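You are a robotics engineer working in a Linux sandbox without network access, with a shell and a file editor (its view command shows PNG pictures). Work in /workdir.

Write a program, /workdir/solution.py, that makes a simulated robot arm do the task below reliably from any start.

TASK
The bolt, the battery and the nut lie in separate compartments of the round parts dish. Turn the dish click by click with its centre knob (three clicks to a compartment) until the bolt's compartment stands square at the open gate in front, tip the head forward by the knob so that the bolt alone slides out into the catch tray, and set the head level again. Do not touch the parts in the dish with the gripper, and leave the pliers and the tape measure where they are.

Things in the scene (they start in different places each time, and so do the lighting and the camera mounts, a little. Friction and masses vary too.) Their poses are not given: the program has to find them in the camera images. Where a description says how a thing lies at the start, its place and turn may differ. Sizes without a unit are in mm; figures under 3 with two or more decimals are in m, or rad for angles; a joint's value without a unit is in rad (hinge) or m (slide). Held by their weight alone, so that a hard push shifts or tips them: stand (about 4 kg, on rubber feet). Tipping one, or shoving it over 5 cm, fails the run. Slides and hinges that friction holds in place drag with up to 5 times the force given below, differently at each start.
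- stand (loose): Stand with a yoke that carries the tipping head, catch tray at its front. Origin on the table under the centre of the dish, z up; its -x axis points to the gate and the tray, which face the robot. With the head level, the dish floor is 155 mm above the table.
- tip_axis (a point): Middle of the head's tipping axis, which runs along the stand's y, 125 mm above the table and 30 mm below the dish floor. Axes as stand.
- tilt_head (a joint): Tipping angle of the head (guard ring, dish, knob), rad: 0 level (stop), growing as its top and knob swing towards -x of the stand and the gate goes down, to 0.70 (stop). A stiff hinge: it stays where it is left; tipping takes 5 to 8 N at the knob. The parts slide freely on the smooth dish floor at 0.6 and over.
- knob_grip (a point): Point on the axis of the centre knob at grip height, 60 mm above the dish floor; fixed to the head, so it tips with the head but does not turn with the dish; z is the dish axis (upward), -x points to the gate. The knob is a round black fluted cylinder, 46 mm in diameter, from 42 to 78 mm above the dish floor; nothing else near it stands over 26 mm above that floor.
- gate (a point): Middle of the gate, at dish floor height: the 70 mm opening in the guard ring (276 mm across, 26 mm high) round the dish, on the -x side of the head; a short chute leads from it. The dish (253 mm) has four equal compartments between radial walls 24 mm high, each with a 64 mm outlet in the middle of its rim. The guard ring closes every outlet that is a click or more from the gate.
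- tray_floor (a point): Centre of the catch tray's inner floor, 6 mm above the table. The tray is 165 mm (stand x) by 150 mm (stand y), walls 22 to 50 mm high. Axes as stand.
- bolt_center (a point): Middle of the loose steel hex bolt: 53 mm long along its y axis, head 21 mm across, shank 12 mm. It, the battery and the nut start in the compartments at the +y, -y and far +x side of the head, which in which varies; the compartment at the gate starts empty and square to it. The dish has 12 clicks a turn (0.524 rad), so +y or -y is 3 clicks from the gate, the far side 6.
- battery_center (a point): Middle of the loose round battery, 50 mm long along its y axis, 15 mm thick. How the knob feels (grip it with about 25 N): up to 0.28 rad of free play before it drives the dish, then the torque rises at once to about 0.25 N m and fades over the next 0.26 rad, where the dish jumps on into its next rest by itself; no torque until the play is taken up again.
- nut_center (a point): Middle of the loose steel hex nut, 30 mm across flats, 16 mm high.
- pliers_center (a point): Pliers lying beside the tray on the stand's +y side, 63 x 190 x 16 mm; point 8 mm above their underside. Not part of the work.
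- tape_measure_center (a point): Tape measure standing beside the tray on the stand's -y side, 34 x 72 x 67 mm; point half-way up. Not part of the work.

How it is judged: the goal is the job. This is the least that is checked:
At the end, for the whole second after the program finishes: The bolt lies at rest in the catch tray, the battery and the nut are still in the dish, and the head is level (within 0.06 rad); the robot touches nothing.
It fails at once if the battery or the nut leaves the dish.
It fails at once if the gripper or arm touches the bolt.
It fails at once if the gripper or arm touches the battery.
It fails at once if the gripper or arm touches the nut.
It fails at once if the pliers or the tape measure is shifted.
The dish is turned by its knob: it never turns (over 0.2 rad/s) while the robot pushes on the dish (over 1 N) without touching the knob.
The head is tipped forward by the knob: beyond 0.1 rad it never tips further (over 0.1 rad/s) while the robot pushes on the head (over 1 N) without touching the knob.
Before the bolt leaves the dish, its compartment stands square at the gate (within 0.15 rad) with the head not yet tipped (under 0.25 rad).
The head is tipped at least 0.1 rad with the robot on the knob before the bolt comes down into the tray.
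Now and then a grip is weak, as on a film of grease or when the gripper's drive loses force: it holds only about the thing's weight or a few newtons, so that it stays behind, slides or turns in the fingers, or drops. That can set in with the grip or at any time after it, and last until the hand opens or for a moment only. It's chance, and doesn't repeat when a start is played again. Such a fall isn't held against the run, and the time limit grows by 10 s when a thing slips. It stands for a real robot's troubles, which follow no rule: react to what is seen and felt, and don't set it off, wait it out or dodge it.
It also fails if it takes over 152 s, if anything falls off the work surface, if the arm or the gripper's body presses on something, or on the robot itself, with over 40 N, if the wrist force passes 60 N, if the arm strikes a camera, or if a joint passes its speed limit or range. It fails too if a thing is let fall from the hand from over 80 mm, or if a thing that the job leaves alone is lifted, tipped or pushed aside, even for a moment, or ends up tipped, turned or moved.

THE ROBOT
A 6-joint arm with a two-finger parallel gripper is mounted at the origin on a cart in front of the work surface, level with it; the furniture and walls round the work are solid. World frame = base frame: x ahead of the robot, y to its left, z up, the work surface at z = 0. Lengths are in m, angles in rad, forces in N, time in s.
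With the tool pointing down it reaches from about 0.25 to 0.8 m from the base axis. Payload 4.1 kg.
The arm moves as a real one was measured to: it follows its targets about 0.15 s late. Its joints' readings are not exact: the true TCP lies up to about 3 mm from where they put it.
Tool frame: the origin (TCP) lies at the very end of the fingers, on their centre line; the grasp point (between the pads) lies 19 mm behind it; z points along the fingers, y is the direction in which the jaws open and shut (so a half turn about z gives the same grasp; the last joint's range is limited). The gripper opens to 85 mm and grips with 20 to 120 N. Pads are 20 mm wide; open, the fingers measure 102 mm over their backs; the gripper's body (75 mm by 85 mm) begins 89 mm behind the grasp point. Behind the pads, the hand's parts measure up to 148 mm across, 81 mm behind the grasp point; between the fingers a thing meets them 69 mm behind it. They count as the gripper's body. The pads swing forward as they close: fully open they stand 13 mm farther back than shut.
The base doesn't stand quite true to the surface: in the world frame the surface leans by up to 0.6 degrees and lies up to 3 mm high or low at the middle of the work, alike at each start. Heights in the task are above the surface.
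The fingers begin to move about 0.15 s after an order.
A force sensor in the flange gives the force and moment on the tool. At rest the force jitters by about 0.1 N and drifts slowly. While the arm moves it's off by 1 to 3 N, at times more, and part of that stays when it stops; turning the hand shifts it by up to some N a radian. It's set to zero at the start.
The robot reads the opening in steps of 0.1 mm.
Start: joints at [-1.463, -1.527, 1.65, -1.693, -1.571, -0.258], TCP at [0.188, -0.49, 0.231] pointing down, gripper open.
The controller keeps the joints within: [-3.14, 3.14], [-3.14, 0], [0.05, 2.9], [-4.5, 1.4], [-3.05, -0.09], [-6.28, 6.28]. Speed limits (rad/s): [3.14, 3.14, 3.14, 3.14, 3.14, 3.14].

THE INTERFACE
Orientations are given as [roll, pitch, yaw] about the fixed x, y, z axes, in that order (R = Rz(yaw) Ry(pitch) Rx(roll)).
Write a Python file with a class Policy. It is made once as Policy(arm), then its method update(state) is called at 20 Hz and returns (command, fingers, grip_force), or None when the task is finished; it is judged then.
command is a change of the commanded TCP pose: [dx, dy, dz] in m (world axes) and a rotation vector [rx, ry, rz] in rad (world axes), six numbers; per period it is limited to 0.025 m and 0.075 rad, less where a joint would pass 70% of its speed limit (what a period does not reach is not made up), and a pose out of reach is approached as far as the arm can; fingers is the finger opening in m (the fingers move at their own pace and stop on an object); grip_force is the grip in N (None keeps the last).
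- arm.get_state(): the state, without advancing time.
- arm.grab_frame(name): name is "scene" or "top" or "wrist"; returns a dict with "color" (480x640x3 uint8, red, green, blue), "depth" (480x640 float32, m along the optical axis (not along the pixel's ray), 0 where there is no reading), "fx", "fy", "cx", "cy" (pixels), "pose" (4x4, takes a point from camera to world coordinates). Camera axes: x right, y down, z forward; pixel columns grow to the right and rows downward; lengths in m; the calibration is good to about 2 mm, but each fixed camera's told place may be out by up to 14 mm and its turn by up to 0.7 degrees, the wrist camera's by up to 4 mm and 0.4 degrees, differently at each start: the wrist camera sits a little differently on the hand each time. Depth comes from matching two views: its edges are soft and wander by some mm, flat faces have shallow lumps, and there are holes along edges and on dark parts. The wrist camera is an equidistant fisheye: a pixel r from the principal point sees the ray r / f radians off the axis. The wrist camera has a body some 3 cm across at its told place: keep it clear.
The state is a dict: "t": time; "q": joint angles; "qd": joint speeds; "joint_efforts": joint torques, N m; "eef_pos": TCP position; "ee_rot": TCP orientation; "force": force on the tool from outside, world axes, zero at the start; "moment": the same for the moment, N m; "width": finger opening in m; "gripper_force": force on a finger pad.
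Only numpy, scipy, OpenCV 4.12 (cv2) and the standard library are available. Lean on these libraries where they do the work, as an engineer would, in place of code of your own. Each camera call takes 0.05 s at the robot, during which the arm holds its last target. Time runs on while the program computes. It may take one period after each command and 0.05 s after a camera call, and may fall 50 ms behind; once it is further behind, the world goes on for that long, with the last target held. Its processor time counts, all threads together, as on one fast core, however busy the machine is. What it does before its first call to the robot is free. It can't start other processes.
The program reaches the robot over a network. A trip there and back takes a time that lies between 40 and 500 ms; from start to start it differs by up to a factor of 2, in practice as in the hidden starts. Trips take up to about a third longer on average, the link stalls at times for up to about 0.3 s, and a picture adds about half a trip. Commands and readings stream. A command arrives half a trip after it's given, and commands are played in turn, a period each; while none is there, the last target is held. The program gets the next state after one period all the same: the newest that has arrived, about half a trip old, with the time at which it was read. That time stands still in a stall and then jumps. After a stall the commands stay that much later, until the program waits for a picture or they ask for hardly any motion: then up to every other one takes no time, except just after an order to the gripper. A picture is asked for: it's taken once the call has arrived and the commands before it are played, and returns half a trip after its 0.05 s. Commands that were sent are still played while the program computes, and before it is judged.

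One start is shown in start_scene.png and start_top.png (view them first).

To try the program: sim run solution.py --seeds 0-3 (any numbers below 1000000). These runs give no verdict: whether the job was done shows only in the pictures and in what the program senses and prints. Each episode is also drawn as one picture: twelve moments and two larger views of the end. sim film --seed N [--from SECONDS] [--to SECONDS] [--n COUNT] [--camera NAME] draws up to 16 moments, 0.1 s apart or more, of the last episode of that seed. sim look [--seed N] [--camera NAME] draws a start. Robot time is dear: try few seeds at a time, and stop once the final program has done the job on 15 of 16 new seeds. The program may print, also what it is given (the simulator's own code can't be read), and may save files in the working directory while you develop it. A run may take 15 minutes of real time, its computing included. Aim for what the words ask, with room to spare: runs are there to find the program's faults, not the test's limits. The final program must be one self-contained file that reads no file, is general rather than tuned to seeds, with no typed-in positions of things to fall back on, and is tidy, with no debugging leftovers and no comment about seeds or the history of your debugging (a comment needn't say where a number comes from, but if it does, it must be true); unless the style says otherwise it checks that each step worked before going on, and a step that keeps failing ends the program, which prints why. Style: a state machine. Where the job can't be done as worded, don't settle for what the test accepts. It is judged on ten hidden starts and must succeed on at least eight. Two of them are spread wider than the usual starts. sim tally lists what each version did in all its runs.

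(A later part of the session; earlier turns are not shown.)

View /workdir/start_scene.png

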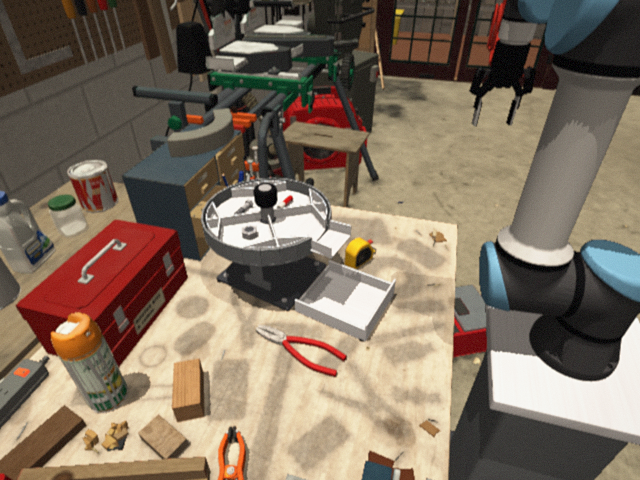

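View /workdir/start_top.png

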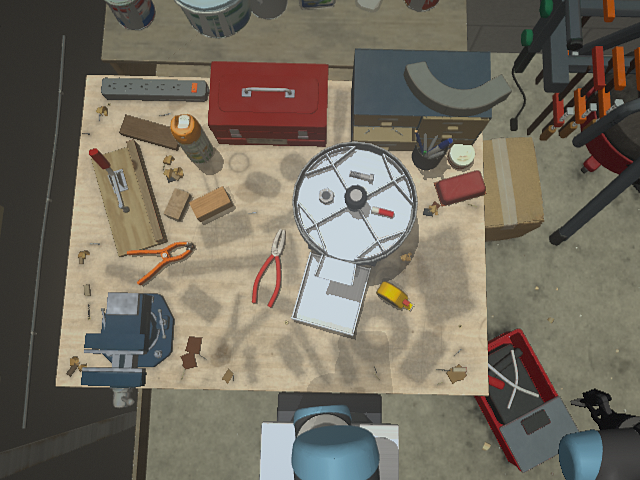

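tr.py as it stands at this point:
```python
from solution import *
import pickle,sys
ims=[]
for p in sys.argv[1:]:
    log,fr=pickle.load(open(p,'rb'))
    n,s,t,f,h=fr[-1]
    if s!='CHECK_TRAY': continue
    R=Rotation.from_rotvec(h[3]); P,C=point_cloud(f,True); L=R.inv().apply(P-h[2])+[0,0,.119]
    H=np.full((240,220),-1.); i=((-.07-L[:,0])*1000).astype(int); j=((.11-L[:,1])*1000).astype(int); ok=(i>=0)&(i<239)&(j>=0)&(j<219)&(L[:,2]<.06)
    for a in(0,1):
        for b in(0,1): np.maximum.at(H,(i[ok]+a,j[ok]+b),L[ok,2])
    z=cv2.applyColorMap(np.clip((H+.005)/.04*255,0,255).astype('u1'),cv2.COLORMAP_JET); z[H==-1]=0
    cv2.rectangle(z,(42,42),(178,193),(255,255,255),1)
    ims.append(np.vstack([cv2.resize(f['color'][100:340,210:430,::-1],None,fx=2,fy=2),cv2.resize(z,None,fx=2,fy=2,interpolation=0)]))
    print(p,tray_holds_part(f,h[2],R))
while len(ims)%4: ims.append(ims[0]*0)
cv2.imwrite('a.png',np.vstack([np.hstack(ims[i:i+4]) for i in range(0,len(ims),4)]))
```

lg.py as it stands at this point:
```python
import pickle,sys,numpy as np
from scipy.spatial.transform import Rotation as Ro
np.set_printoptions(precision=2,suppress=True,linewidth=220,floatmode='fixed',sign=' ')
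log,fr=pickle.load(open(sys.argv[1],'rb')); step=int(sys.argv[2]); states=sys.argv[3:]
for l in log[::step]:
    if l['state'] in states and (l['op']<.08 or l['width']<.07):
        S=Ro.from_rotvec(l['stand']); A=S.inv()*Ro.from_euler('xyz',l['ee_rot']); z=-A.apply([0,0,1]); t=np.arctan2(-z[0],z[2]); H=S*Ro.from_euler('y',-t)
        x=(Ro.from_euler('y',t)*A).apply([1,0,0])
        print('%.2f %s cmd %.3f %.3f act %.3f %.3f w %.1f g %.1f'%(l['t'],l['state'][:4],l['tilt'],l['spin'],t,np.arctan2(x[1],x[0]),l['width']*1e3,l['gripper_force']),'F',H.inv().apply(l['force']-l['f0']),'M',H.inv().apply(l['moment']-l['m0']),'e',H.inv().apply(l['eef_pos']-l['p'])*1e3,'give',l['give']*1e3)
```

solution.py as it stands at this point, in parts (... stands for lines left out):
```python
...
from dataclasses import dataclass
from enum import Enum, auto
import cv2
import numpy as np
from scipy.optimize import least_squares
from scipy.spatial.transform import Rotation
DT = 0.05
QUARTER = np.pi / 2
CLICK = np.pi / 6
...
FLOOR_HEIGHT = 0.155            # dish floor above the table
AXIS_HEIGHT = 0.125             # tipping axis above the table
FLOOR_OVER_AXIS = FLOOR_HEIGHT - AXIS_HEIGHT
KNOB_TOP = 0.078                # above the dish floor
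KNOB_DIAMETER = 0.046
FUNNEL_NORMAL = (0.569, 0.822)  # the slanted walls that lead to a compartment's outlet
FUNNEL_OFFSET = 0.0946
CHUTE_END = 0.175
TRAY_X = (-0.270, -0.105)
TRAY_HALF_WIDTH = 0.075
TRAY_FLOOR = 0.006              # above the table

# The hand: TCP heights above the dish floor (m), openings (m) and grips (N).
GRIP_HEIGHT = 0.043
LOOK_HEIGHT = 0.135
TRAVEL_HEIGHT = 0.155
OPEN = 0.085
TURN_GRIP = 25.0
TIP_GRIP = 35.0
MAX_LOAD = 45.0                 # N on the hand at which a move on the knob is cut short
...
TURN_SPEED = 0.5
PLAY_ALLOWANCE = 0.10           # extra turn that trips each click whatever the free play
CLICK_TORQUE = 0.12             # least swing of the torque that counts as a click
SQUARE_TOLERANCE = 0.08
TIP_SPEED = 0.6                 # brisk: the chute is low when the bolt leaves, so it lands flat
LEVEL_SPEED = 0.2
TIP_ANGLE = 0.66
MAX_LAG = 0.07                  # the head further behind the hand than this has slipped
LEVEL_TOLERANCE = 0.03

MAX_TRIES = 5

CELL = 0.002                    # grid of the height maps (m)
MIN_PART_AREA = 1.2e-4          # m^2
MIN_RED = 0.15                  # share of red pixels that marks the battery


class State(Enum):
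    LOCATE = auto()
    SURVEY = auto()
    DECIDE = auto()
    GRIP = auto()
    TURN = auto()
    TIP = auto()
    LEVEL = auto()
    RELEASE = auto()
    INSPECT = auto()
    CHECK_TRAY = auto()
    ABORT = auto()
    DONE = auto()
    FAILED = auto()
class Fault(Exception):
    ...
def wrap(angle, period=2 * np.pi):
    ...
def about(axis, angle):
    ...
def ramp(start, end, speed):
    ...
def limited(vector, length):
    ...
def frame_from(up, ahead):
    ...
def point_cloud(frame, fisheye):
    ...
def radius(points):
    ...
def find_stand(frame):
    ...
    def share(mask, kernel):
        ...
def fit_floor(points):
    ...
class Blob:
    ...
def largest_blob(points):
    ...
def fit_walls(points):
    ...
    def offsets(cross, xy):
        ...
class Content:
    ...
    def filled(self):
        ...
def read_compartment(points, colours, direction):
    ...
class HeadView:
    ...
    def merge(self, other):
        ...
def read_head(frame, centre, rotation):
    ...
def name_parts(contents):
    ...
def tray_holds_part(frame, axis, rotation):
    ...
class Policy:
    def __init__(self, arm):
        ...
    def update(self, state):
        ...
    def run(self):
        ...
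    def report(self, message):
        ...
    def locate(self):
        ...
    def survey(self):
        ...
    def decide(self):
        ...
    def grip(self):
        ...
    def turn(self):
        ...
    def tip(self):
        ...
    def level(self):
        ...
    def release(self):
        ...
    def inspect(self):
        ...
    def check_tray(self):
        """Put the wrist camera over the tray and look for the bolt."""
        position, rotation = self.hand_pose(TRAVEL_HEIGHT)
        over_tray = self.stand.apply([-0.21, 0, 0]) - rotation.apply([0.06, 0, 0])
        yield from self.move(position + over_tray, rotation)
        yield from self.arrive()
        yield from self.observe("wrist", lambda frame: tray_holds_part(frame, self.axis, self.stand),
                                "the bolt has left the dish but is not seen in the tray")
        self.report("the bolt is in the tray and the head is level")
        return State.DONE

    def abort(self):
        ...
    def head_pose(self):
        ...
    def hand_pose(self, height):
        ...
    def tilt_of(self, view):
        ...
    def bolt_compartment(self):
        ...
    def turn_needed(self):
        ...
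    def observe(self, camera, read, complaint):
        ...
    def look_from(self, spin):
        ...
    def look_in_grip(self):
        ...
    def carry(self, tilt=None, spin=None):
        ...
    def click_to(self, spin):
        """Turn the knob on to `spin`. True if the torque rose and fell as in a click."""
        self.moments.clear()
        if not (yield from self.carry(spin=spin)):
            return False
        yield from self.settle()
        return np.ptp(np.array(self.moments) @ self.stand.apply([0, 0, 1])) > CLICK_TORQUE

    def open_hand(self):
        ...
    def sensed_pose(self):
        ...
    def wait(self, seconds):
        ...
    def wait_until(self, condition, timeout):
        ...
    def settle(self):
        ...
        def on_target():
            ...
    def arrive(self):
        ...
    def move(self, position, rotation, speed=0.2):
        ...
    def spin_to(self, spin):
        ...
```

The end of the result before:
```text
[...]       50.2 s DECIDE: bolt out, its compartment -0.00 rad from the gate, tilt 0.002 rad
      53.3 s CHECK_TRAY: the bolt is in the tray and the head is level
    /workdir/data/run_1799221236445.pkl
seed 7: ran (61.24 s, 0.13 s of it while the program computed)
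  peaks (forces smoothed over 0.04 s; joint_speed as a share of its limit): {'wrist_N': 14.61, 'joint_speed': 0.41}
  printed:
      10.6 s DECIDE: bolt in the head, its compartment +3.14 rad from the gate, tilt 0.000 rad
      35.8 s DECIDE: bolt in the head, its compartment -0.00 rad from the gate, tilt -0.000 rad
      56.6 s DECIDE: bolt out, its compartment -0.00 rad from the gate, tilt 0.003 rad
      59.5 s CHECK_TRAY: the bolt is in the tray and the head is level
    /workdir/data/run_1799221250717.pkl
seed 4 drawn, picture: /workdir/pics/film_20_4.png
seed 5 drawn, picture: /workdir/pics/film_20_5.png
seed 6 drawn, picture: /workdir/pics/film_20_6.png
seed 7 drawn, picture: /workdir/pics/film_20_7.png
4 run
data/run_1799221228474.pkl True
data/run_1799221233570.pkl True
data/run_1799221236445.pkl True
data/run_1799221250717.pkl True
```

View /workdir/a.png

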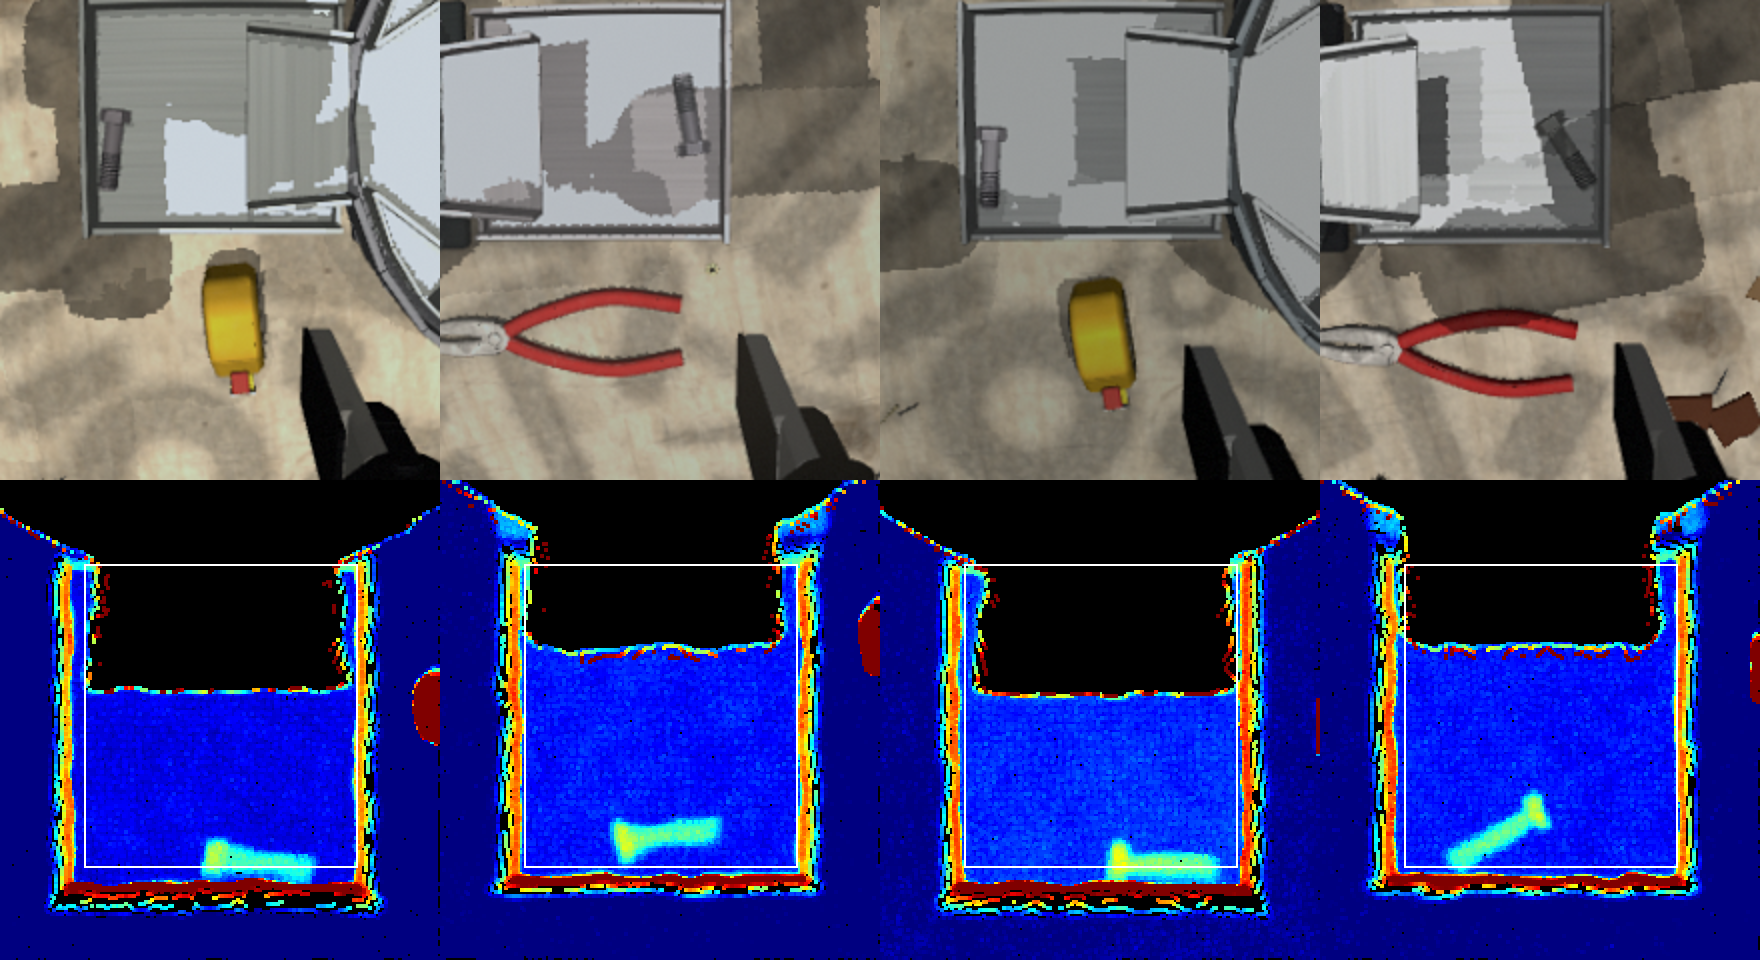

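```bash
cd /workdir; python3 - <<'E'
s=open('solution.py').read()
def rep(a,b):
    global s
    assert s.count(a)==1,a
    s=s.replace(a,b)
rep("TRAY_X = (-0.270, -0.105)","TRAY_X = (-0.273, -0.108)")
rep("MIN_PART_AREA = 1.2e-4 ","MIN_PART_AREA = 1.8e-4 ")
rep('''        yield from self.observe("wrist", lambda frame: tray_holds_part(frame, self.axis, self.stand),
''','''        seen_axis = self.axis + rotation.apply(self.camera_shift)
        yield from self.observe("wrist", lambda frame: tray_holds_part(frame, seen_axis, self.stand),
''')
open('solution.py','w').write(s)
E
cat > inj.py <<'E'

_Q=Policy
class Policy(_Q):
    # loosens the fingers once in each of TURN, TIP and LEVEL until the hand is next opened
    done=None; loose=None; n=0; last=None
    def update(s,st):
        if s.done is None: s.done=set()
        if s.state!=s.last: s.n=0; s.last=s.state
        s.n+=1
        when={'TURN':50,'TIP':8,'LEVEL':25}.get(s.state.name)
        if when and s.n==when and s.state not in s.done:
            s.done.add(s.state); s.loose=s.state.name; print('   inject',s.loose)
        if s.loose=='TURN': st=dict(st,width=s.grip_width)
        r=super().update(st)
        if s.opening==OPEN: s.loose=None
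        if r is not None and s.loose: r=(r[0],0.052 if s.loose=='TURN' else 0.085,r[2])
        return r
E
cat solution.py devtail.py inj.py > dev2.py; sim run dev2.py --seeds 7,8
```

```text
seed 7: ran (93.78 s)
  peaks (forces smoothed over 0.04 s; joint_speed as a share of its limit): {'wrist_N': 9.51, 'joint_speed': 0.41}
  printed:
      10.5 s DECIDE: bolt in the head, its compartment +3.14 rad from the gate, tilt 0.000 rad
       inject TURN
      21.8 s TURN: click 2 of 6 was not felt
      26.8 s DECIDE: bolt in the head, its compartment +2.62 rad from the gate, tilt -0.000 rad
      47.4 s DECIDE: bolt in the head, its compartment -0.01 rad from the gate, tilt -0.001 rad
       inject TIP
      52.5 s TIP: the knob has shifted in the fingers
      60.9 s DECIDE: bolt out, its compartment -0.00 rad from the gate, tilt 0.284 rad
       inject LEVEL
      66.8 s LEVEL: the knob has shifted in the fingers
      74.7 s DECIDE: bolt out, its compartment -0.00 rad from the gate, tilt 0.087 rad
      89.1 s DECIDE: bolt out, its compartment -0.00 rad from the gate, tilt 0.006 rad
      92.0 s CHECK_TRAY: the bolt is in the tray and the head is level
    /workdir/data/run_1799221496531.pkl
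seed 8: ran (89.87 s, 0.06 s of it while the program computed)
  peaks (forces smoothed over 0.04 s; joint_speed as a share of its limit): {'wrist_N': 9.85, 'joint_speed': 0.41}
  printed:
      10.7 s DECIDE: bolt in the head, its compartment -1.57 rad from the gate, tilt 0.000 rad
       inject TURN
      22.1 s TURN: click 3 of 3 was not felt
      26.8 s DECIDE: bolt in the head, its compartment -1.04 rad from the gate, tilt -0.000 rad
      43.2 s DECIDE: bolt in the head, its compartment +0.00 rad from the gate, tilt -0.001 rad
       inject TIP
      48.3 s TIP: the knob has shifted in the fingers
      56.8 s DECIDE: bolt out, its compartment +0.00 rad from the gate, tilt 0.281 rad
       inject LEVEL
      62.7 s LEVEL: the knob has shifted in the fingers
      70.7 s DECIDE: bolt out, its compartment +0.00 rad from the gate, tilt 0.086 rad
      85.2 s DECIDE: bolt out, its compartment +0.00 rad from the gate, tilt 0.007 rad
      88.1 s CHECK_TRAY: the bolt is in the tray and the head is level
    /workdir/data/run_1799221496591.pkl
seed 7 drawn, picture: /workdir/pics/film_22_7.png
seed 8 drawn, picture: /workdir/pics/film_22_8.png
2 run
```

```bash
cd /workdir; python3 tr.py $(ls data/run_* | tail -2); python3 lg.py data/run_1799221496591.pkl 3 TURN | cut -c1-110 | head -50; sim film --seed 8 --from 47 --to 53 --n 16 --camera scene
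```

View /workdir/a.png

View /workdir/pics/film_22_8.png

```text
data/run_1799221496531.pkl True
data/run_1799221496591.pkl True
15.57 TURN cmd 0.000 0.778 act 0.000 0.785 w 44.5 g 26.4 F [-0.63 -0.44  2.89] M [ 0.11  0.35 -0.01] e [ 0.04 
15.72 TURN cmd 0.000 0.748 act 0.000 0.785 w 44.5 g 26.4 F [-0.61 -0.33  2.95] M [ 0.11  0.34 -0.02] e [ 0.03 
15.86 TURN cmd 0.000 0.696 act 0.000 0.785 w 44.5 g 26.4 F [-0.57 -0.52  2.83] M [ 0.10  0.34 -0.02] e [ 0.03 
16.02 TURN cmd 0.000 0.623 act 0.000 0.785 w 44.5 g 26.4 F [-0.45 -0.34  2.98] M [ 0.11  0.35 -0.02] e [ 0.03 
16.17 TURN cmd 0.000 0.548 act 0.000 0.781 w 44.5 g 26.4 F [-0.71 -0.43  2.84] M [ 0.11  0.35 -0.02] e [ 0.04 
16.32 TURN cmd 0.000 0.474 act 0.000 0.759 w 44.5 g 26.4 F [-1.05 -0.62  3.06] M [ 0.10  0.34 -0.02] e [ 0.03 
16.47 TURN cmd 0.000 0.399 act 0.000 0.716 w 44.5 g 26.5 F [-1.08  0.05  2.98] M [ 0.16  0.36  0.11] e [ 0.04 
16.61 TURN cmd 0.000 0.324 act 0.000 0.656 w 44.5 g 26.5 F [-1.18 -0.56  3.22] M [ 0.12  0.37  0.34] e [ 0.03 
16.77 TURN cmd 0.000 0.252 act 0.000 0.579 w 44.5 g 26.5 F [-1.72 -0.43  3.18] M [ 0.11  0.36  0.20] e [ 0.03 
16.92 TURN cmd 0.000 0.199 act 0.000 0.504 w 44.5 g 26.5 F [-1.66 -1.50  3.25] M [ 0.10  0.36  0.11] e [ 0.02 
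17.07 TURN cmd 0.000 0.169 act 0.000 0.429 w 44.5 g 26.5 F [-1.41 -1.47  3.90] M [ 0.09  0.34 -0.00] e [ 0.03 
17.21 TURN cmd 0.000 0.162 act 0.000 0.358 w 44.5 g 26.5 F [-2.24 -2.07  3.16] M [ 0.08  0.33 -0.06] e [ 0.03 
17.37 TURN cmd 0.000 0.162 act 0.000 0.281 w 44.5 g 26.5 F [-1.80 -2.24  2.72] M [ 0.11  0.31 -0.05] e [ 0.04 
17.51 TURN cmd 0.000 0.162 act 0.000 0.224 w 44.5 g 26.5 F [-2.31 -3.02  3.11] M [ 0.09  0.32 -0.05] e [ 0.04 
17.67 TURN cmd 0.000 0.162 act 0.000 0.183 w 44.5 g 26.5 F [-2.60 -2.51  2.98] M [ 0.13  0.33  0.15] e [ 0.04 
17.82 TURN cmd 0.000 0.159 act 0.000 0.166 w 44.5 g 26.5 F [-2.55 -2.71  2.73] M [ 0.12  0.35  0.26] e [ 0.04 
17.96 TURN cmd 0.000 0.137 act 0.000 0.163 w 44.5 g 26.5 F [-2.43 -3.15  3.10] M [ 0.13  0.34  0.27] e [ 0.04 
18.12 TURN cmd 0.000 0.092 act 0.000 0.162 w 44.5 g 26.5 F [-2.67 -3.26  2.96] M [ 0.13  0.34  0.28] e [ 0.04 
18.26 TURN cmd 0.000 0.025 act 0.000 0.162 w 44.5 g 26.5 F [-2.38 -3.17  2.84] M [ 0.12  0.34  0.28] e [ 0.04 
18.42 TURN cmd 0.000 -0.050 act 0.000 0.161 w 44.5 g 26.5 F [-2.43 -3.20  3.01] M [ 0.13  0.33  0.31] e [ 0.04
18.57 TURN cmd 0.000 -0.125 act 0.000 0.145 w 44.5 g 26.5 F [-2.35 -3.10  2.99] M [ 0.14  0.35  0.32] e [ 0.04
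18.72 TURN cmd 0.000 -0.200 act -0.000 0.109 w 44.5 g 0.0 F [-1.59 -3.58  0.00] M [ 0.00  0.01 -0.06] e [-0.02
18.87 TURN cmd 0.000 -0.272 act -0.000 0.051 w 44.5 g 0.0 F [-2.09 -3.39  0.25] M [ 0.01  0.01 -0.07] e [-0.02
19.02 TURN cmd 0.000 -0.324 act 0.000 -0.020 w 44.5 g 0.0 F [-2.37 -4.13  0.37] M [ 0.01  0.01 -0.06] e [-0.00
19.17 TURN cmd 0.000 -0.354 act 0.000 -0.095 w 44.5 g 0.0 F [-2.85 -4.02  0.32] M [-0.00  0.01 -0.07] e [-0.00
19.32 TURN cmd 0.000 -0.362 act -0.000 -0.169 w 44.5 g 0.0 F [-2.45 -4.23  0.28] M [ 0.01  0.01 -0.06] e [-0.0
19.47 TURN cmd 0.000 -0.362 act 0.000 -0.243 w 44.5 g 0.0 F [-3.09 -4.00  0.52] M [ 0.01  0.01 -0.06] e [ 0.00
19.62 TURN cmd 0.000 -0.362 act -0.000 -0.302 w 44.5 g 0.0 F [-3.98 -3.32  0.32] M [ 0.00  0.02 -0.07] e [-0.0
19.77 TURN cmd 0.000 -0.362 act -0.000 -0.341 w 44.5 g 0.0 F [-3.90 -4.55  0.22] M [ 0.00  0.02 -0.07] e [-0.0
19.92 TURN cmd 0.000 -0.362 act -0.000 -0.358 w 44.5 g 0.0 F [-3.93 -4.35  0.35] M [ 0.01  0.01 -0.06] e [-0.0
20.07 TURN cmd 0.000 -0.377 act 0.000 -0.361 w 44.5 g 0.0 F [-4.08 -4.38  0.18] M [ 0.02  0.02 -0.06] e [ 0.00
20.22 TURN cmd 0.000 -0.414 act 0.000 -0.362 w 44.5 g 0.0 F [-4.17 -4.18 -0.08] M [ 0.00  0.02 -0.07] e [-0.00
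20.37 TURN cmd 0.000 -0.474 act -0.000 -0.362 w 44.5 g 0.0 F [-3.94 -4.26  0.23] M [ 0.01  0.01 -0.06] e [-0.0
20.52 TURN cmd 0.000 -0.549 act -0.000 -0.362 w 44.5 g 0.0 F [-4.15 -4.71 -0.06] M [ 0.01  0.01 -0.05] e [-0.0
20.67 TURN cmd 0.000 -0.624 act -0.000 -0.371 w 44.5 g 0.0 F [-4.35 -4.23  0.05] M [ 0.01  0.00 -0.06] e [-0.0
20.82 TURN cmd 0.000 -0.698 act -0.000 -0.400 w 44.5 g 0.0 F [-4.08 -4.60  0.09] M [ 0.02  0.01 -0.05] e [-0.0
20.97 TURN cmd 0.000 -0.773 act 0.000 -0.451 w 44.5 g 0.0 F [-4.37 -4.78  0.40] M [ 0.01  0.00 -0.06] e [ 0.00
21.12 TURN cmd 0.000 -0.833 act -0.000 -0.520 w 44.5 g 0.0 F [-5.10 -4.66 -0.51] M [ 0.01  0.01 -0.06] e [-0.0
21.27 TURN cmd 0.000 -0.870 act -0.000 -0.593 w 44.5 g 0.0 F [-4.99 -5.31 -0.02] M [ 0.01  0.01 -0.06] e [-0.0
21.42 TURN cmd 0.000 -0.885 act -0.000 -0.668 w 44.5 g 0.0 F [-5.30 -4.61 -0.29] M [ 0.01  0.01 -0.05] e [-0.0
21.57 TURN cmd 0.000 -0.885 act -0.000 -0.743 w 44.5 g 0.0 F [-6.14 -4.85  0.22] M [ 0.02  0.01 -0.05] e [-0.0
21.72 TURN cmd 0.000 -0.885 act -0.000 -0.808 w 44.5 g 0.0 F [-6.58 -4.46  0.25] M [ 0.01  0.01 -0.05] e [-0.0
21.86 TURN cmd 0.000 -0.885 act -0.000 -0.852 w 44.5 g 0.0 F [-6.76 -4.63  0.15] M [ 0.01  0.01 -0.04] e [ 0.0
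22.02 TURN cmd 0.000 -0.885 act -0.000 -0.878 w 44.5 g 0.0 F [-6.33 -4.84  0.39] M [ 0.02  0.01 -0.02] e [ 0.0
32.66 TURN cmd -0.000 0.507 act -0.000 0.522 w 44.5 g 26.4 F [-1.23  0.01  3.16] M [ 0.16  0.38 -0.04] e [ 0.0
32.81 TURN cmd -0.000 0.470 act -0.000 0.522 w 44.5 g 26.4 F [-1.14 -0.11  3.23] M [ 0.16  0.39 -0.03] e [ 0.0
32.96 TURN cmd -0.000 0.410 act -0.000 0.522 w 44.5 g 26.4 F [-1.20  0.05  3.13] M [ 0.16  0.37 -0.04] e [ 0.0
33.11 TURN cmd -0.000 0.335 act -0.000 0.522 w 44.5 g 26.4 F [-0.89 -0.08  3.16] M [ 0.17  0.38 -0.02] e [ 0.0
33.26 TURN cmd -0.000 0.260 act -0.000 0.513 w 44.5 g 26.5 F [-1.20 -0.30  2.91] M [ 0.19  0.38  0.12] e [ 0.0
33.40 TURN cmd -0.000 0.185 act -0.000 0.486 w 44.5 g 26.5 F [-1.10  0.32  3.28] M [ 0.20  0.40  0.35] e [ 0.0
picture: /workdir/pics/part_1_8.png
```

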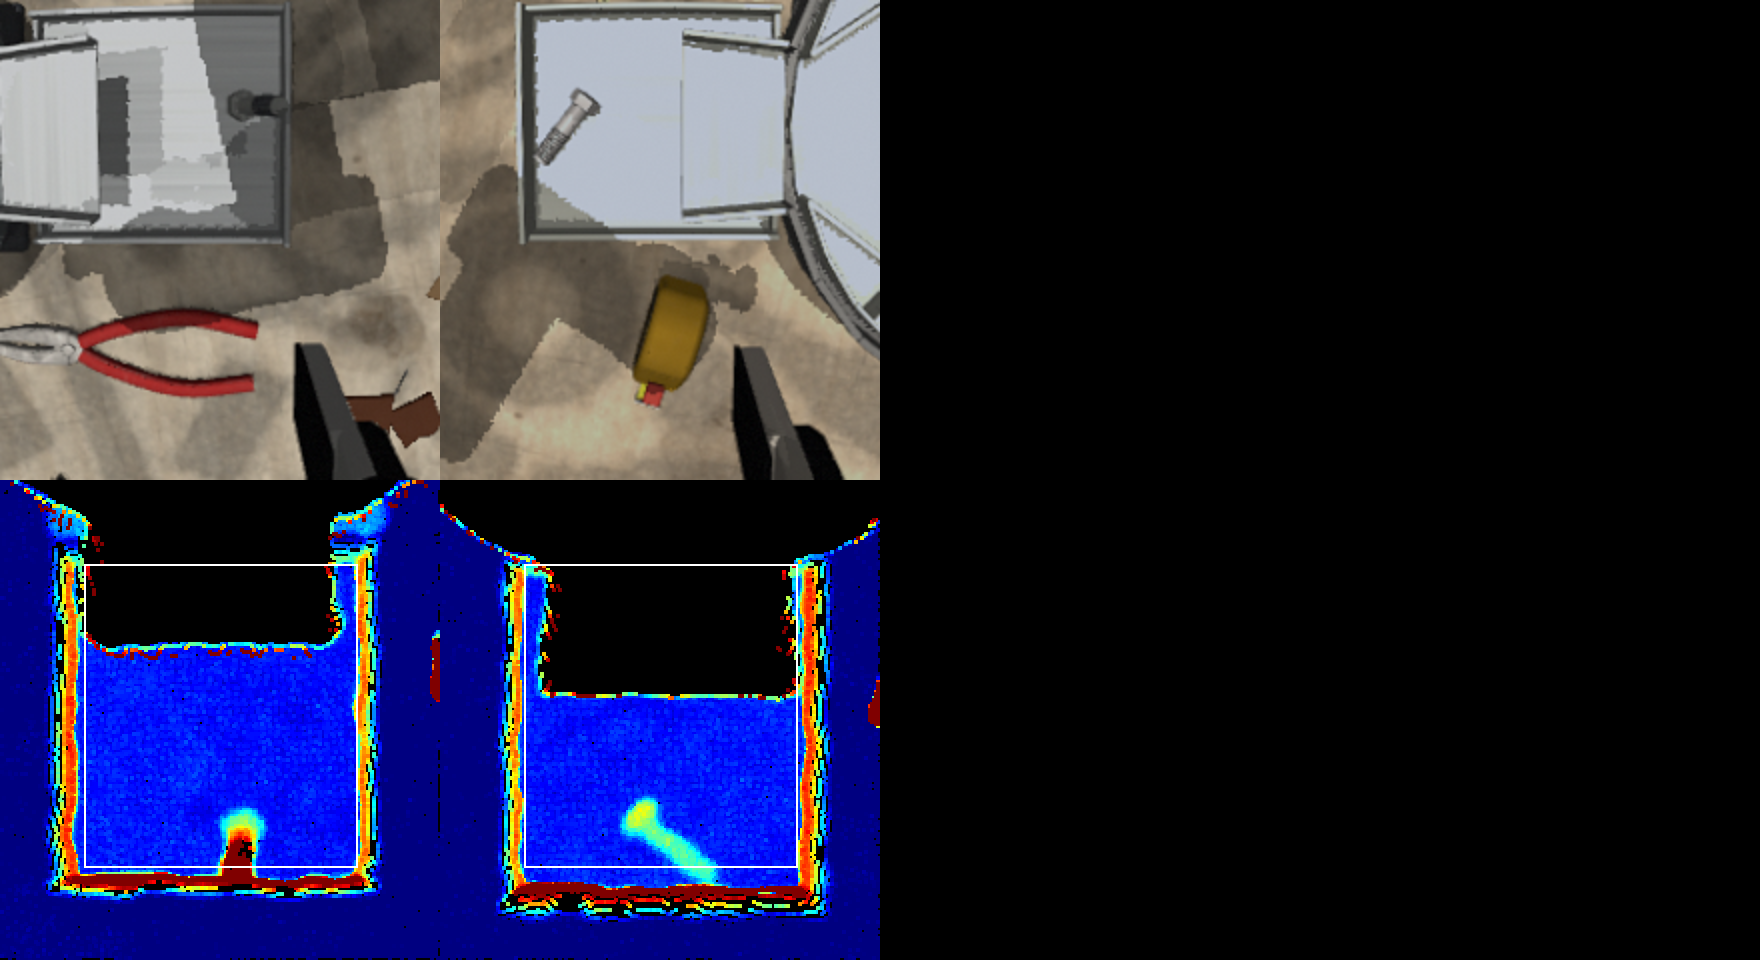

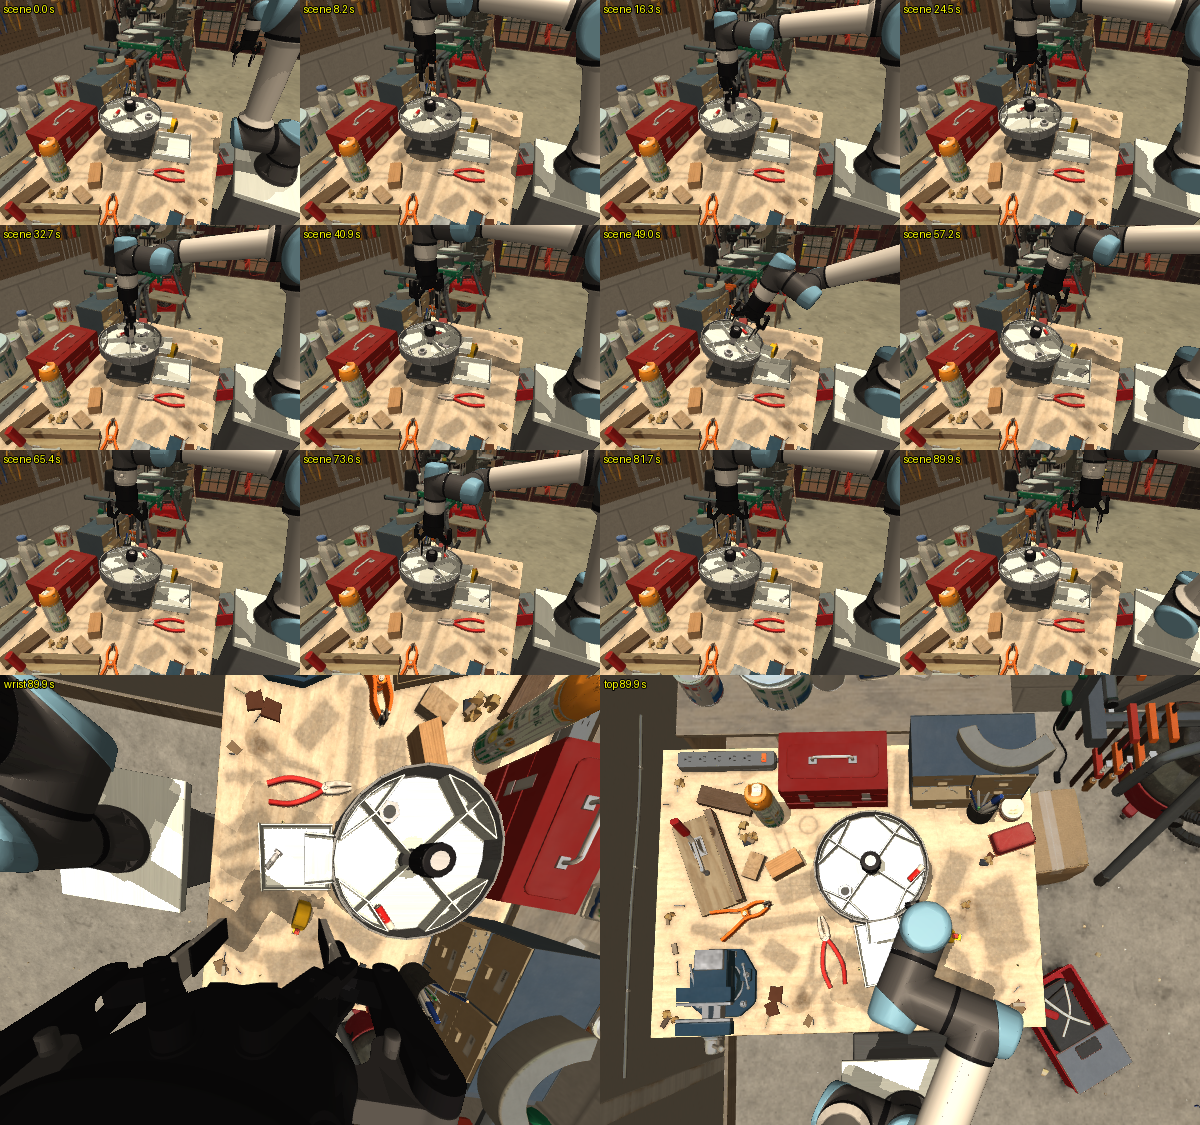

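```bash
cd /workdir; sed -i 's/True if the torque rose and fell as in a click\./True if the torque swung as it does in a click./' solution.py; awk 'length>100{print FILENAME": "FNR}' solution.py; sed -n 1,110p solution.py; sim run solution.py --seeds 100-107
```

```text
solution.py: 516
"""Dispense the bolt from the parts dish: turn it to the gate, tip the head, level it again.

The program is a state machine. Every state is a generator that yields once per control
period and returns the next state. After each action on the knob the hand lets go and the
wrist camera looks at the head; DECIDE picks the next action from what is seen, so an
action that fell short (a slipping grip, say) is taken up again from where it got to.

Frames: the stand frame has its origin on the tipping axis, -x towards the gate and z up.
The head frame has the same axes when level, and its origin in the middle of the dish floor.
"""
from dataclasses import dataclass
from enum import Enum, auto

import cv2
import numpy as np
from scipy.optimize import least_squares
from scipy.spatial.transform import Rotation

DT = 0.05
QUARTER = np.pi / 2
CLICK = np.pi / 6

# The dispenser (m).
FLOOR_HEIGHT = 0.155            # dish floor above the table
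AXIS_HEIGHT = 0.125             # tipping axis above the table
FLOOR_OVER_AXIS = FLOOR_HEIGHT - AXIS_HEIGHT
KNOB_TOP = 0.078                # above the dish floor
KNOB_DIAMETER = 0.046
FUNNEL_NORMAL = (0.569, 0.822)  # the slanted walls that lead to a compartment's outlet
FUNNEL_OFFSET = 0.0946
CHUTE_END = 0.175
TRAY_X = (-0.273, -0.108)
TRAY_HALF_WIDTH = 0.075
TRAY_FLOOR = 0.006              # above the table

# The hand: TCP heights above the dish floor (m), openings (m) and grips (N).
GRIP_HEIGHT = 0.043
LOOK_HEIGHT = 0.135
TRAVEL_HEIGHT = 0.155
OPEN = 0.085
TURN_GRIP = 25.0
TIP_GRIP = 35.0
MAX_LOAD = 45.0                 # N on the hand at which a move on the knob is cut short

# Turning and tipping (rad, rad/s, N m).
TURN_SPEED = 0.5
PLAY_ALLOWANCE = 0.10           # extra turn that trips each click whatever the free play
CLICK_TORQUE = 0.12             # least swing of the torque that counts as a click
SQUARE_TOLERANCE = 0.08
TIP_SPEED = 0.6                 # brisk: the chute is low when the bolt leaves, so it lands flat
LEVEL_SPEED = 0.2
TIP_ANGLE = 0.66
MAX_LAG = 0.07                  # the head further behind the hand than this has slipped
LEVEL_TOLERANCE = 0.03

MAX_TRIES = 5

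CELL = 0.002                    # grid of the height maps (m)
MIN_PART_AREA = 1.8e-4          # m^2
MIN_RED = 0.15                  # share of red pixels that marks the battery


class State(Enum):
    LOCATE = auto()
    SURVEY = auto()
    DECIDE = auto()
    GRIP = auto()
    TURN = auto()
    TIP = auto()
    LEVEL = auto()
    RELEASE = auto()
    INSPECT = auto()
    CHECK_TRAY = auto()
    ABORT = auto()
    DONE = auto()
    FAILED = auto()


class Fault(Exception):
    """A step cannot be completed; the message says why."""


def wrap(angle, period=2 * np.pi):
    return (angle + period / 2) % period - period / 2


def about(axis, angle):
    return Rotation.from_euler(axis, angle)


def ramp(start, end, speed):
    """Values from `start` to `end`, one per period, eased in and out, no faster than `speed`."""
    cruise = max(1, int(np.ceil(abs(end - start) / speed / DT)))
    ease = min(10, int(np.ceil(np.sqrt(10 * cruise))))
    steps = np.convolve(np.ones(max(cruise, ease)), np.ones(ease))
    return start + (end - start) * np.cumsum(steps) / steps.sum()


def limited(vector, length):
    return vector * min(1.0, length / max(np.linalg.norm(vector), 1e-12))


def frame_from(up, ahead):
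    """The rotation whose z axis is `up` and whose x axis is nearest to `ahead`."""
    return Rotation.align_vectors([up, ahead], [[0, 0, 1], [1, 0, 0]], weights=[np.inf, 1])[0]


# ---------------------------------------------------------------- perception

def point_cloud(frame, fisheye):
seed 100: ran (54.77 s, 0.19 s of it while the program computed)
  peaks (forces smoothed over 0.04 s; joint_speed as a share of its limit): {'wrist_N': 14.28, 'joint_speed': 0.41}
  printed:
      10.6 s DECIDE: bolt in the head, its compartment -1.57 rad from the gate, tilt 0.000 rad
      28.6 s DECIDE: bolt in the head, its compartment -0.00 rad from the gate, tilt -0.000 rad
      49.9 s DECIDE: bolt out, its compartment +0.00 rad from the gate, tilt 0.004 rad
      53.0 s CHECK_TRAY: the bolt is in the tray and the head is level
seed 101: ran (59.94 s)
  peaks (forces smoothed over 0.04 s; joint_speed as a share of its limit): {'wrist_N': 12.79, 'joint_speed': 0.41}
  printed:
      10.3 s DECIDE: bolt in the head, its compartment +3.14 rad from the gate, tilt 0.000 rad
      35.0 s DECIDE: bolt in the head, its compartment -0.00 rad from the gate, tilt -0.000 rad
      55.3 s DECIDE: bolt out, its compartment +0.00 rad from the gate, tilt 0.003 rad
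      58.2 s CHECK_TRAY: the bolt is in the tray and the head is level
seed 102: ran (54.98 s, 0.06 s of it while the program computed)
  peaks (forces smoothed over 0.04 s; joint_speed as a share of its limit): {'wrist_N': 16.83, 'joint_speed': 0.41}
  printed:
      10.7 s DECIDE: bolt in the head, its compartment -1.57 rad from the gate, tilt 0.000 rad
      28.7 s DECIDE: bolt in the head, its compartment +0.00 rad from the gate, tilt 0.000 rad
      50.1 s DECIDE: bolt out, its compartment +0.00 rad from the gate, tilt 0.004 rad
      53.2 s CHECK_TRAY: the bolt is in the tray and the head is level
seed 103: ran (56.03 s)
  peaks (forces smoothed over 0.04 s; joint_speed as a share of its limit): {'wrist_N': 13.82, 'joint_speed': 0.41}
  printed:
      10.6 s DECIDE: bolt in the head, its compartment +1.57 rad from the gate, tilt 0.000 rad
      29.8 s DECIDE: bolt in the head, its compartment -0.01 rad from the gate, tilt -0.001 rad
      51.1 s DECIDE: bolt out, its compartment -0.00 rad from the gate, tilt 0.003 rad
      54.2 s CHECK_TRAY: the bolt is in the tray and the head is level
seed 104: ran (54.86 s, 0.05 s of it while the program computed)
  peaks (forces smoothed over 0.04 s; joint_speed as a share of its limit): {'wrist_N': 12.95, 'joint_speed': 0.41}
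  printed:
      10.8 s DECIDE: bolt in the head, its compartment -1.57 rad from the gate, tilt 0.000 rad
      28.7 s DECIDE: bolt in the head, its compartment -0.00 rad from the gate, tilt -0.000 rad
      50.0 s DECIDE: bolt out, its compartment +0.00 rad from the gate, tilt 0.004 rad
      53.0 s CHECK_TRAY: the bolt is in the tray and the head is level
seed 105: ran (55.18 s, 0.11 s of it while the program computed)
  peaks (forces smoothed over 0.04 s; joint_speed as a share of its limit): {'wrist_N': 14.3, 'joint_speed': 0.41}
  printed:
      10.0 s DECIDE: bolt in the head, its compartment -3.14 rad from the gate, tilt 0.000 rad
      31.3 s DECIDE: bolt in the head, its compartment +0.01 rad from the gate, tilt -0.001 rad
      50.9 s DECIDE: bolt out, its compartment +0.01 rad from the gate, tilt -0.000 rad
      53.5 s CHECK_TRAY: the bolt is in the tray and the head is level
seed 106: ran (52.49 s, 0.12 s of it while the program computed)
  peaks (forces smoothed over 0.04 s; joint_speed as a share of its limit): {'wrist_N': 14.08, 'joint_speed': 0.41}
  printed:
      10.4 s DECIDE: bolt in the head, its compartment -1.57 rad from the gate, tilt 0.000 rad
      27.6 s DECIDE: bolt in the head, its compartment +0.00 rad from the gate, tilt -0.000 rad
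      47.9 s DECIDE: bolt out, its compartment +0.00 rad from the gate, tilt 0.004 rad
      50.8 s CHECK_TRAY: the bolt is in the tray and the head is level
seed 107: ran (55.4 s, 0.05 s of it while the program computed)
  peaks (forces smoothed over 0.04 s; joint_speed as a share of its limit): {'wrist_N': 13.9, 'joint_speed': 0.41}
  printed:
      10.5 s DECIDE: bolt in the head, its compartment +1.57 rad from the gate, tilt 0.000 rad
      29.5 s DECIDE: bolt in the head, its compartment +0.00 rad from the gate, tilt 0.000 rad
      50.5 s DECIDE: bolt out, its compartment +0.00 rad from the gate, tilt 0.005 rad
      53.6 s CHECK_TRAY: the bolt is in the tray and the head is level
seed 100 drawn, picture: /workdir/pics/film_30_100.png
seed 101 drawn, picture: /workdir/pics/film_30_101.png
seed 102 drawn, picture: /workdir/pics/film_30_102.png
seed 103 drawn, picture: /workdir/pics/film_30_103.png
seed 104 drawn, picture: /workdir/pics/film_30_104.png
seed 105 drawn, picture: /workdir/pics/film_30_105.png
seed 106 drawn, picture: /workdir/pics/film_30_106.png
seed 107 drawn, picture: /workdir/pics/film_30_107.png
8 run
```

```bash
cd /workdir; sim run solution.py --seeds 108-115 | grep -v drawn; python3 - <<'E'
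import cv2,glob,numpy as np
ims=[]
for s in range(100,116):
    im=cv2.imread(glob.glob('pics/film_*_%d.png'%s)[0])[675+60:675+330,40:560].copy()
    cv2.putText(im,str(s),(5,22),0,.8,(0,255,255),2); ims.append(im)
cv2.imwrite('a.png',np.vstack([np.hstack(ims[i:i+4]) for i in range(0,16,4)]))
E
sim tally
```

View /workdir/a.png

```text
seed 108: ran (56.08 s)
  peaks (forces smoothed over 0.04 s; joint_speed as a share of its limit): {'wrist_N': 12.15, 'joint_speed': 0.41}
  printed:
      10.9 s DECIDE: bolt in the head, its compartment +1.57 rad from the gate, tilt 0.000 rad
      30.0 s DECIDE: bolt in the head, its compartment +0.00 rad from the gate, tilt -0.000 rad
      51.2 s DECIDE: bolt out, its compartment +0.00 rad from the gate, tilt 0.003 rad
      54.3 s CHECK_TRAY: the bolt is in the tray and the head is level
seed 109: ran (56.22 s)
  peaks (forces smoothed over 0.04 s; joint_speed as a share of its limit): {'wrist_N': 16.24, 'joint_speed': 0.41}
  printed:
      10.8 s DECIDE: bolt in the head, its compartment +1.57 rad from the gate, tilt 0.000 rad
      30.0 s DECIDE: bolt in the head, its compartment -0.00 rad from the gate, tilt 0.001 rad
      51.3 s DECIDE: bolt out, its compartment -0.00 rad from the gate, tilt 0.004 rad
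      54.4 s CHECK_TRAY: the bolt is in the tray and the head is level
seed 110: ran (54.92 s, 0.05 s of it while the program computed)
  peaks (forces smoothed over 0.04 s; joint_speed as a share of its limit): {'wrist_N': 10.88, 'joint_speed': 0.41}
  printed:
      10.9 s DECIDE: bolt in the head, its compartment -1.57 rad from the gate, tilt 0.000 rad
      28.8 s DECIDE: bolt in the head, its compartment -0.01 rad from the gate, tilt -0.001 rad
      50.0 s DECIDE: bolt out, its compartment +0.00 rad from the gate, tilt 0.004 rad
      53.1 s CHECK_TRAY: the bolt is in the tray and the head is level
seed 111: ran (61.84 s)
  peaks (forces smoothed over 0.04 s; joint_speed as a share of its limit): {'wrist_N': 15.03, 'joint_speed': 0.41}
  printed:
      10.5 s DECIDE: bolt in the head, its compartment +3.14 rad from the gate, tilt 0.000 rad
      35.7 s DECIDE: bolt in the head, its compartment -0.00 rad from the gate, tilt 0.000 rad
      57.0 s DECIDE: bolt out, its compartment -0.00 rad from the gate, tilt 0.005 rad
      60.0 s CHECK_TRAY: the bolt is in the tray and the head is level
seed 112: ran (54.93 s)
  peaks (forces smoothed over 0.04 s; joint_speed as a share of its limit): {'wrist_N': 14.74, 'joint_speed': 0.41}
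  printed:
      10.9 s DECIDE: bolt in the head, its compartment -1.57 rad from the gate, tilt 0.000 rad
      28.8 s DECIDE: bolt in the head, its compartment -0.00 rad from the gate, tilt -0.000 rad
      50.0 s DECIDE: bolt out, its compartment +0.00 rad from the gate, tilt 0.001 rad
      53.1 s CHECK_TRAY: the bolt is in the tray and the head is level
seed 113: ran (57.72 s)
  peaks (forces smoothed over 0.04 s; joint_speed as a share of its limit): {'wrist_N': 15.79, 'joint_speed': 0.41}
  printed:
      10.4 s DECIDE: bolt in the head, its compartment -3.14 rad from the gate, tilt 0.000 rad
      32.5 s DECIDE: bolt in the head, its compartment -0.00 rad from the gate, tilt 0.000 rad
      53.0 s DECIDE: bolt out, its compartment -0.00 rad from the gate, tilt 0.004 rad
      56.0 s CHECK_TRAY: the bolt is in the tray and the head is level
seed 114: ran (54.45 s)
  peaks (forces smoothed over 0.04 s; joint_speed as a share of its limit): {'wrist_N': 13.5, 'joint_speed': 0.41}
  printed:
      10.5 s DECIDE: bolt in the head, its compartment -1.57 rad from the gate, tilt 0.000 rad
      28.4 s DECIDE: bolt in the head, its compartment +0.00 rad from the gate, tilt 0.000 rad
      49.6 s DECIDE: bolt out, its compartment +0.00 rad from the gate, tilt 0.004 rad
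      52.6 s CHECK_TRAY: the bolt is in the tray and the head is level
seed 115: ran (62.24 s)
  peaks (forces smoothed over 0.04 s; joint_speed as a share of its limit): {'wrist_N': 17.82, 'joint_speed': 0.41}
  printed:
      11.0 s DECIDE: bolt in the head, its compartment +3.14 rad from the gate, tilt 0.000 rad
      36.2 s DECIDE: bolt in the head, its compartment +0.00 rad from the gate, tilt -0.001 rad
      57.4 s DECIDE: bolt out, its compartment -0.00 rad from the gate, tilt 0.003 rad
      60.4 s CHECK_TRAY: the bolt is in the tray and the head is level
8 run
version 1, cap.py: 6 runs, on seeds 0-5; peak wrist force 0 N, highest fall 0 mm, largest shift of a thing to be left alone 0 mm
version 2, run1.py: 4 runs, on seeds 0-3; peak wrist force 1 N, highest fall 0 mm, largest shift of a thing to be left alone 0 mm
version 3, dev.py: 2 runs, on seeds 0,3; peak wrist force 24 N, highest fall 47 mm, largest shift of a thing to be left alone 0 mm
version 4, dev.py: 4 runs, on seeds 4-7; peak wrist force 20 N, highest fall 66 mm, largest shift of a thing to be left alone 0 mm
version 5, dev.py: 4 runs, on seeds 4-7; peak wrist force 20 N, highest fall 51 mm, largest shift of a thing to be left alone 0 mm
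version 6, dev2.py: 2 runs, on seeds 7-8; peak wrist force 10 N, highest fall 64 mm, largest shift of a thing to be left alone 0 mm
version 7, solution.py as it stands: 16 runs, on seeds 100-115; peak wrist force 18 N, highest fall 42 mm, largest shift of a thing to be left alone 0 mm
```

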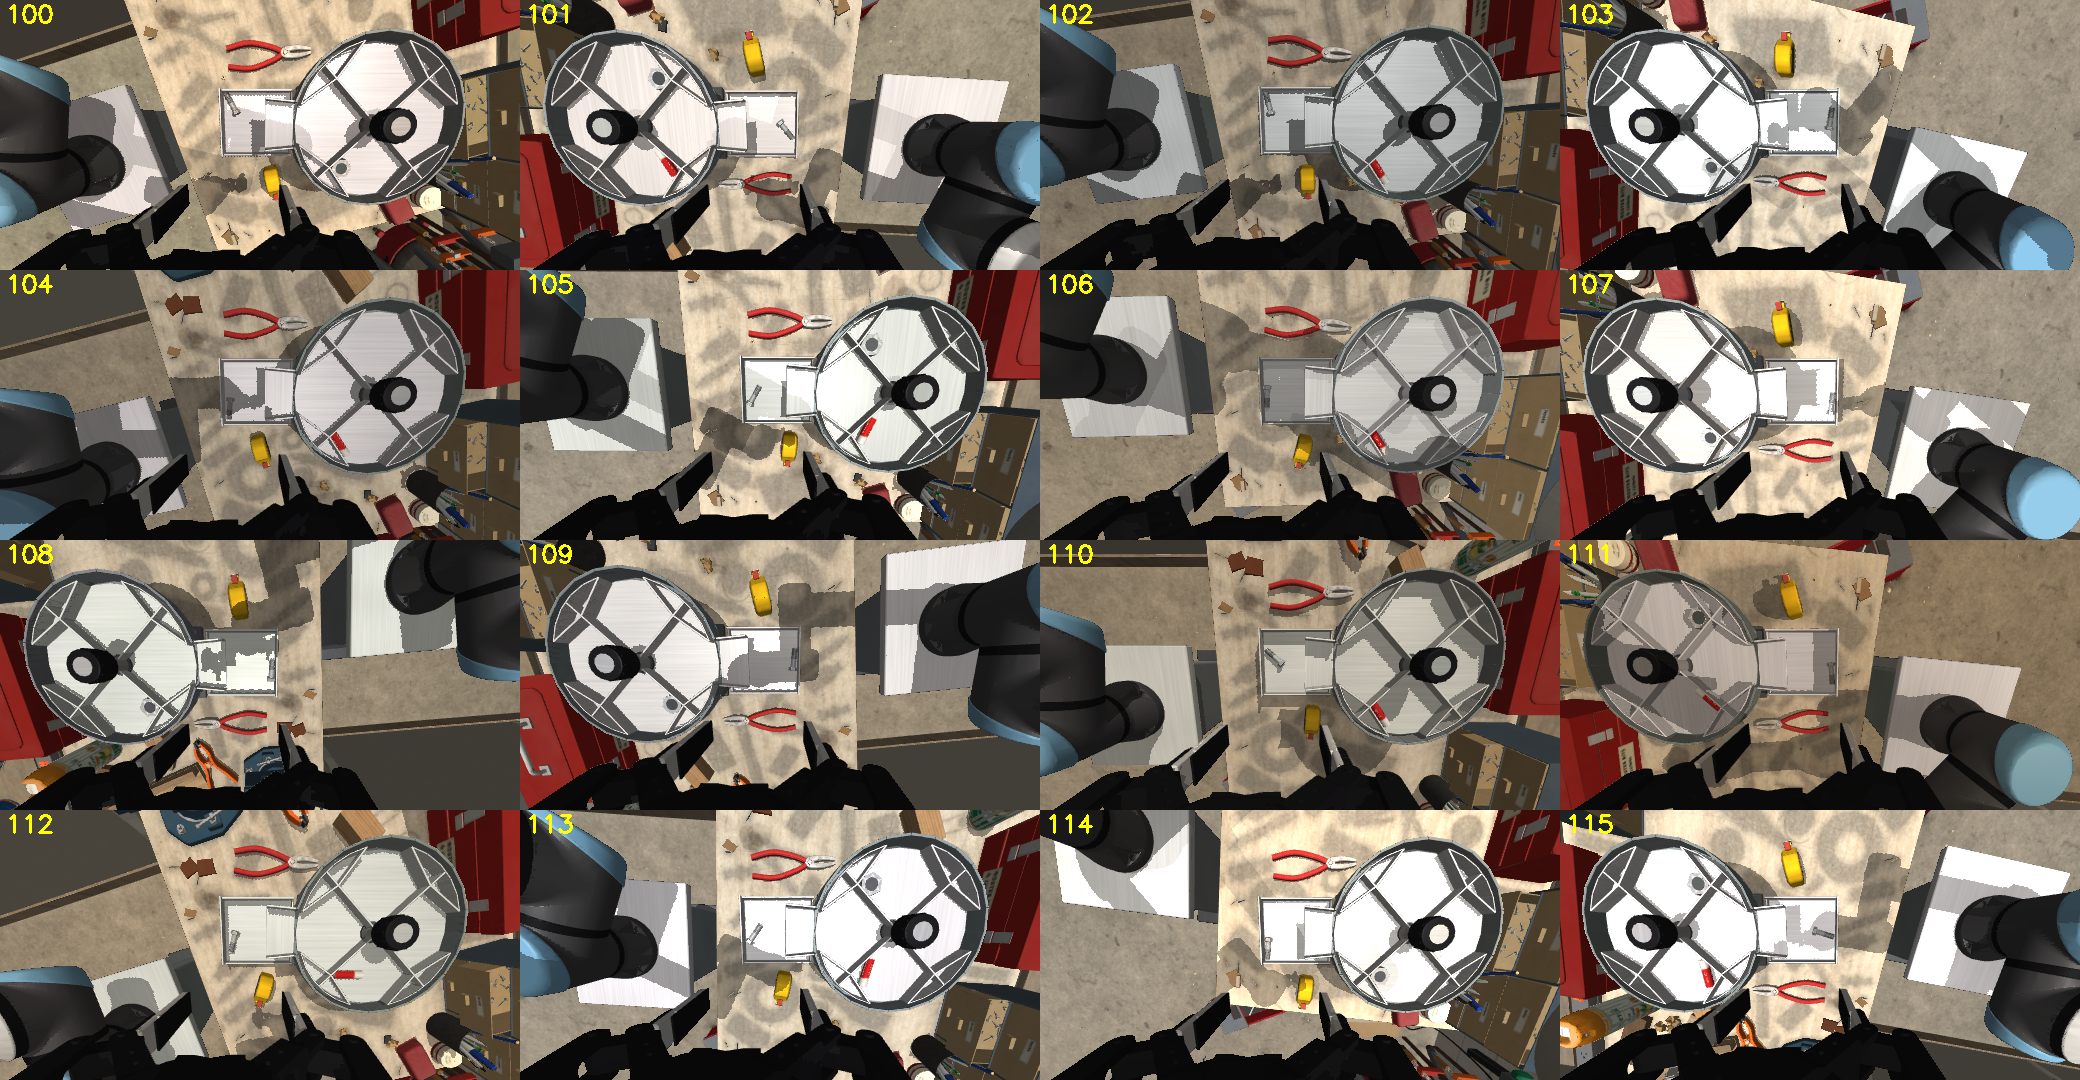

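```bash
cd /workdir; rm -rf data __pycache__ a.png b.png an.py base.py cap.py dev.py dev2.py devtail.py inj.py lg.py off.py per.py run1.py t1.py tr.py v.py; ls; grep -nE "open\(|pickle|seed" solution.py; sim tally | tail -1
```

```text
pics
solution.py
start_scene.png
start_top.png
version 7, solution.py as it stands: 16 runs, on seeds 100-115; peak wrist force 18 N, highest fall 42 mm, largest shift of a thing to be left alone 0 mm
```

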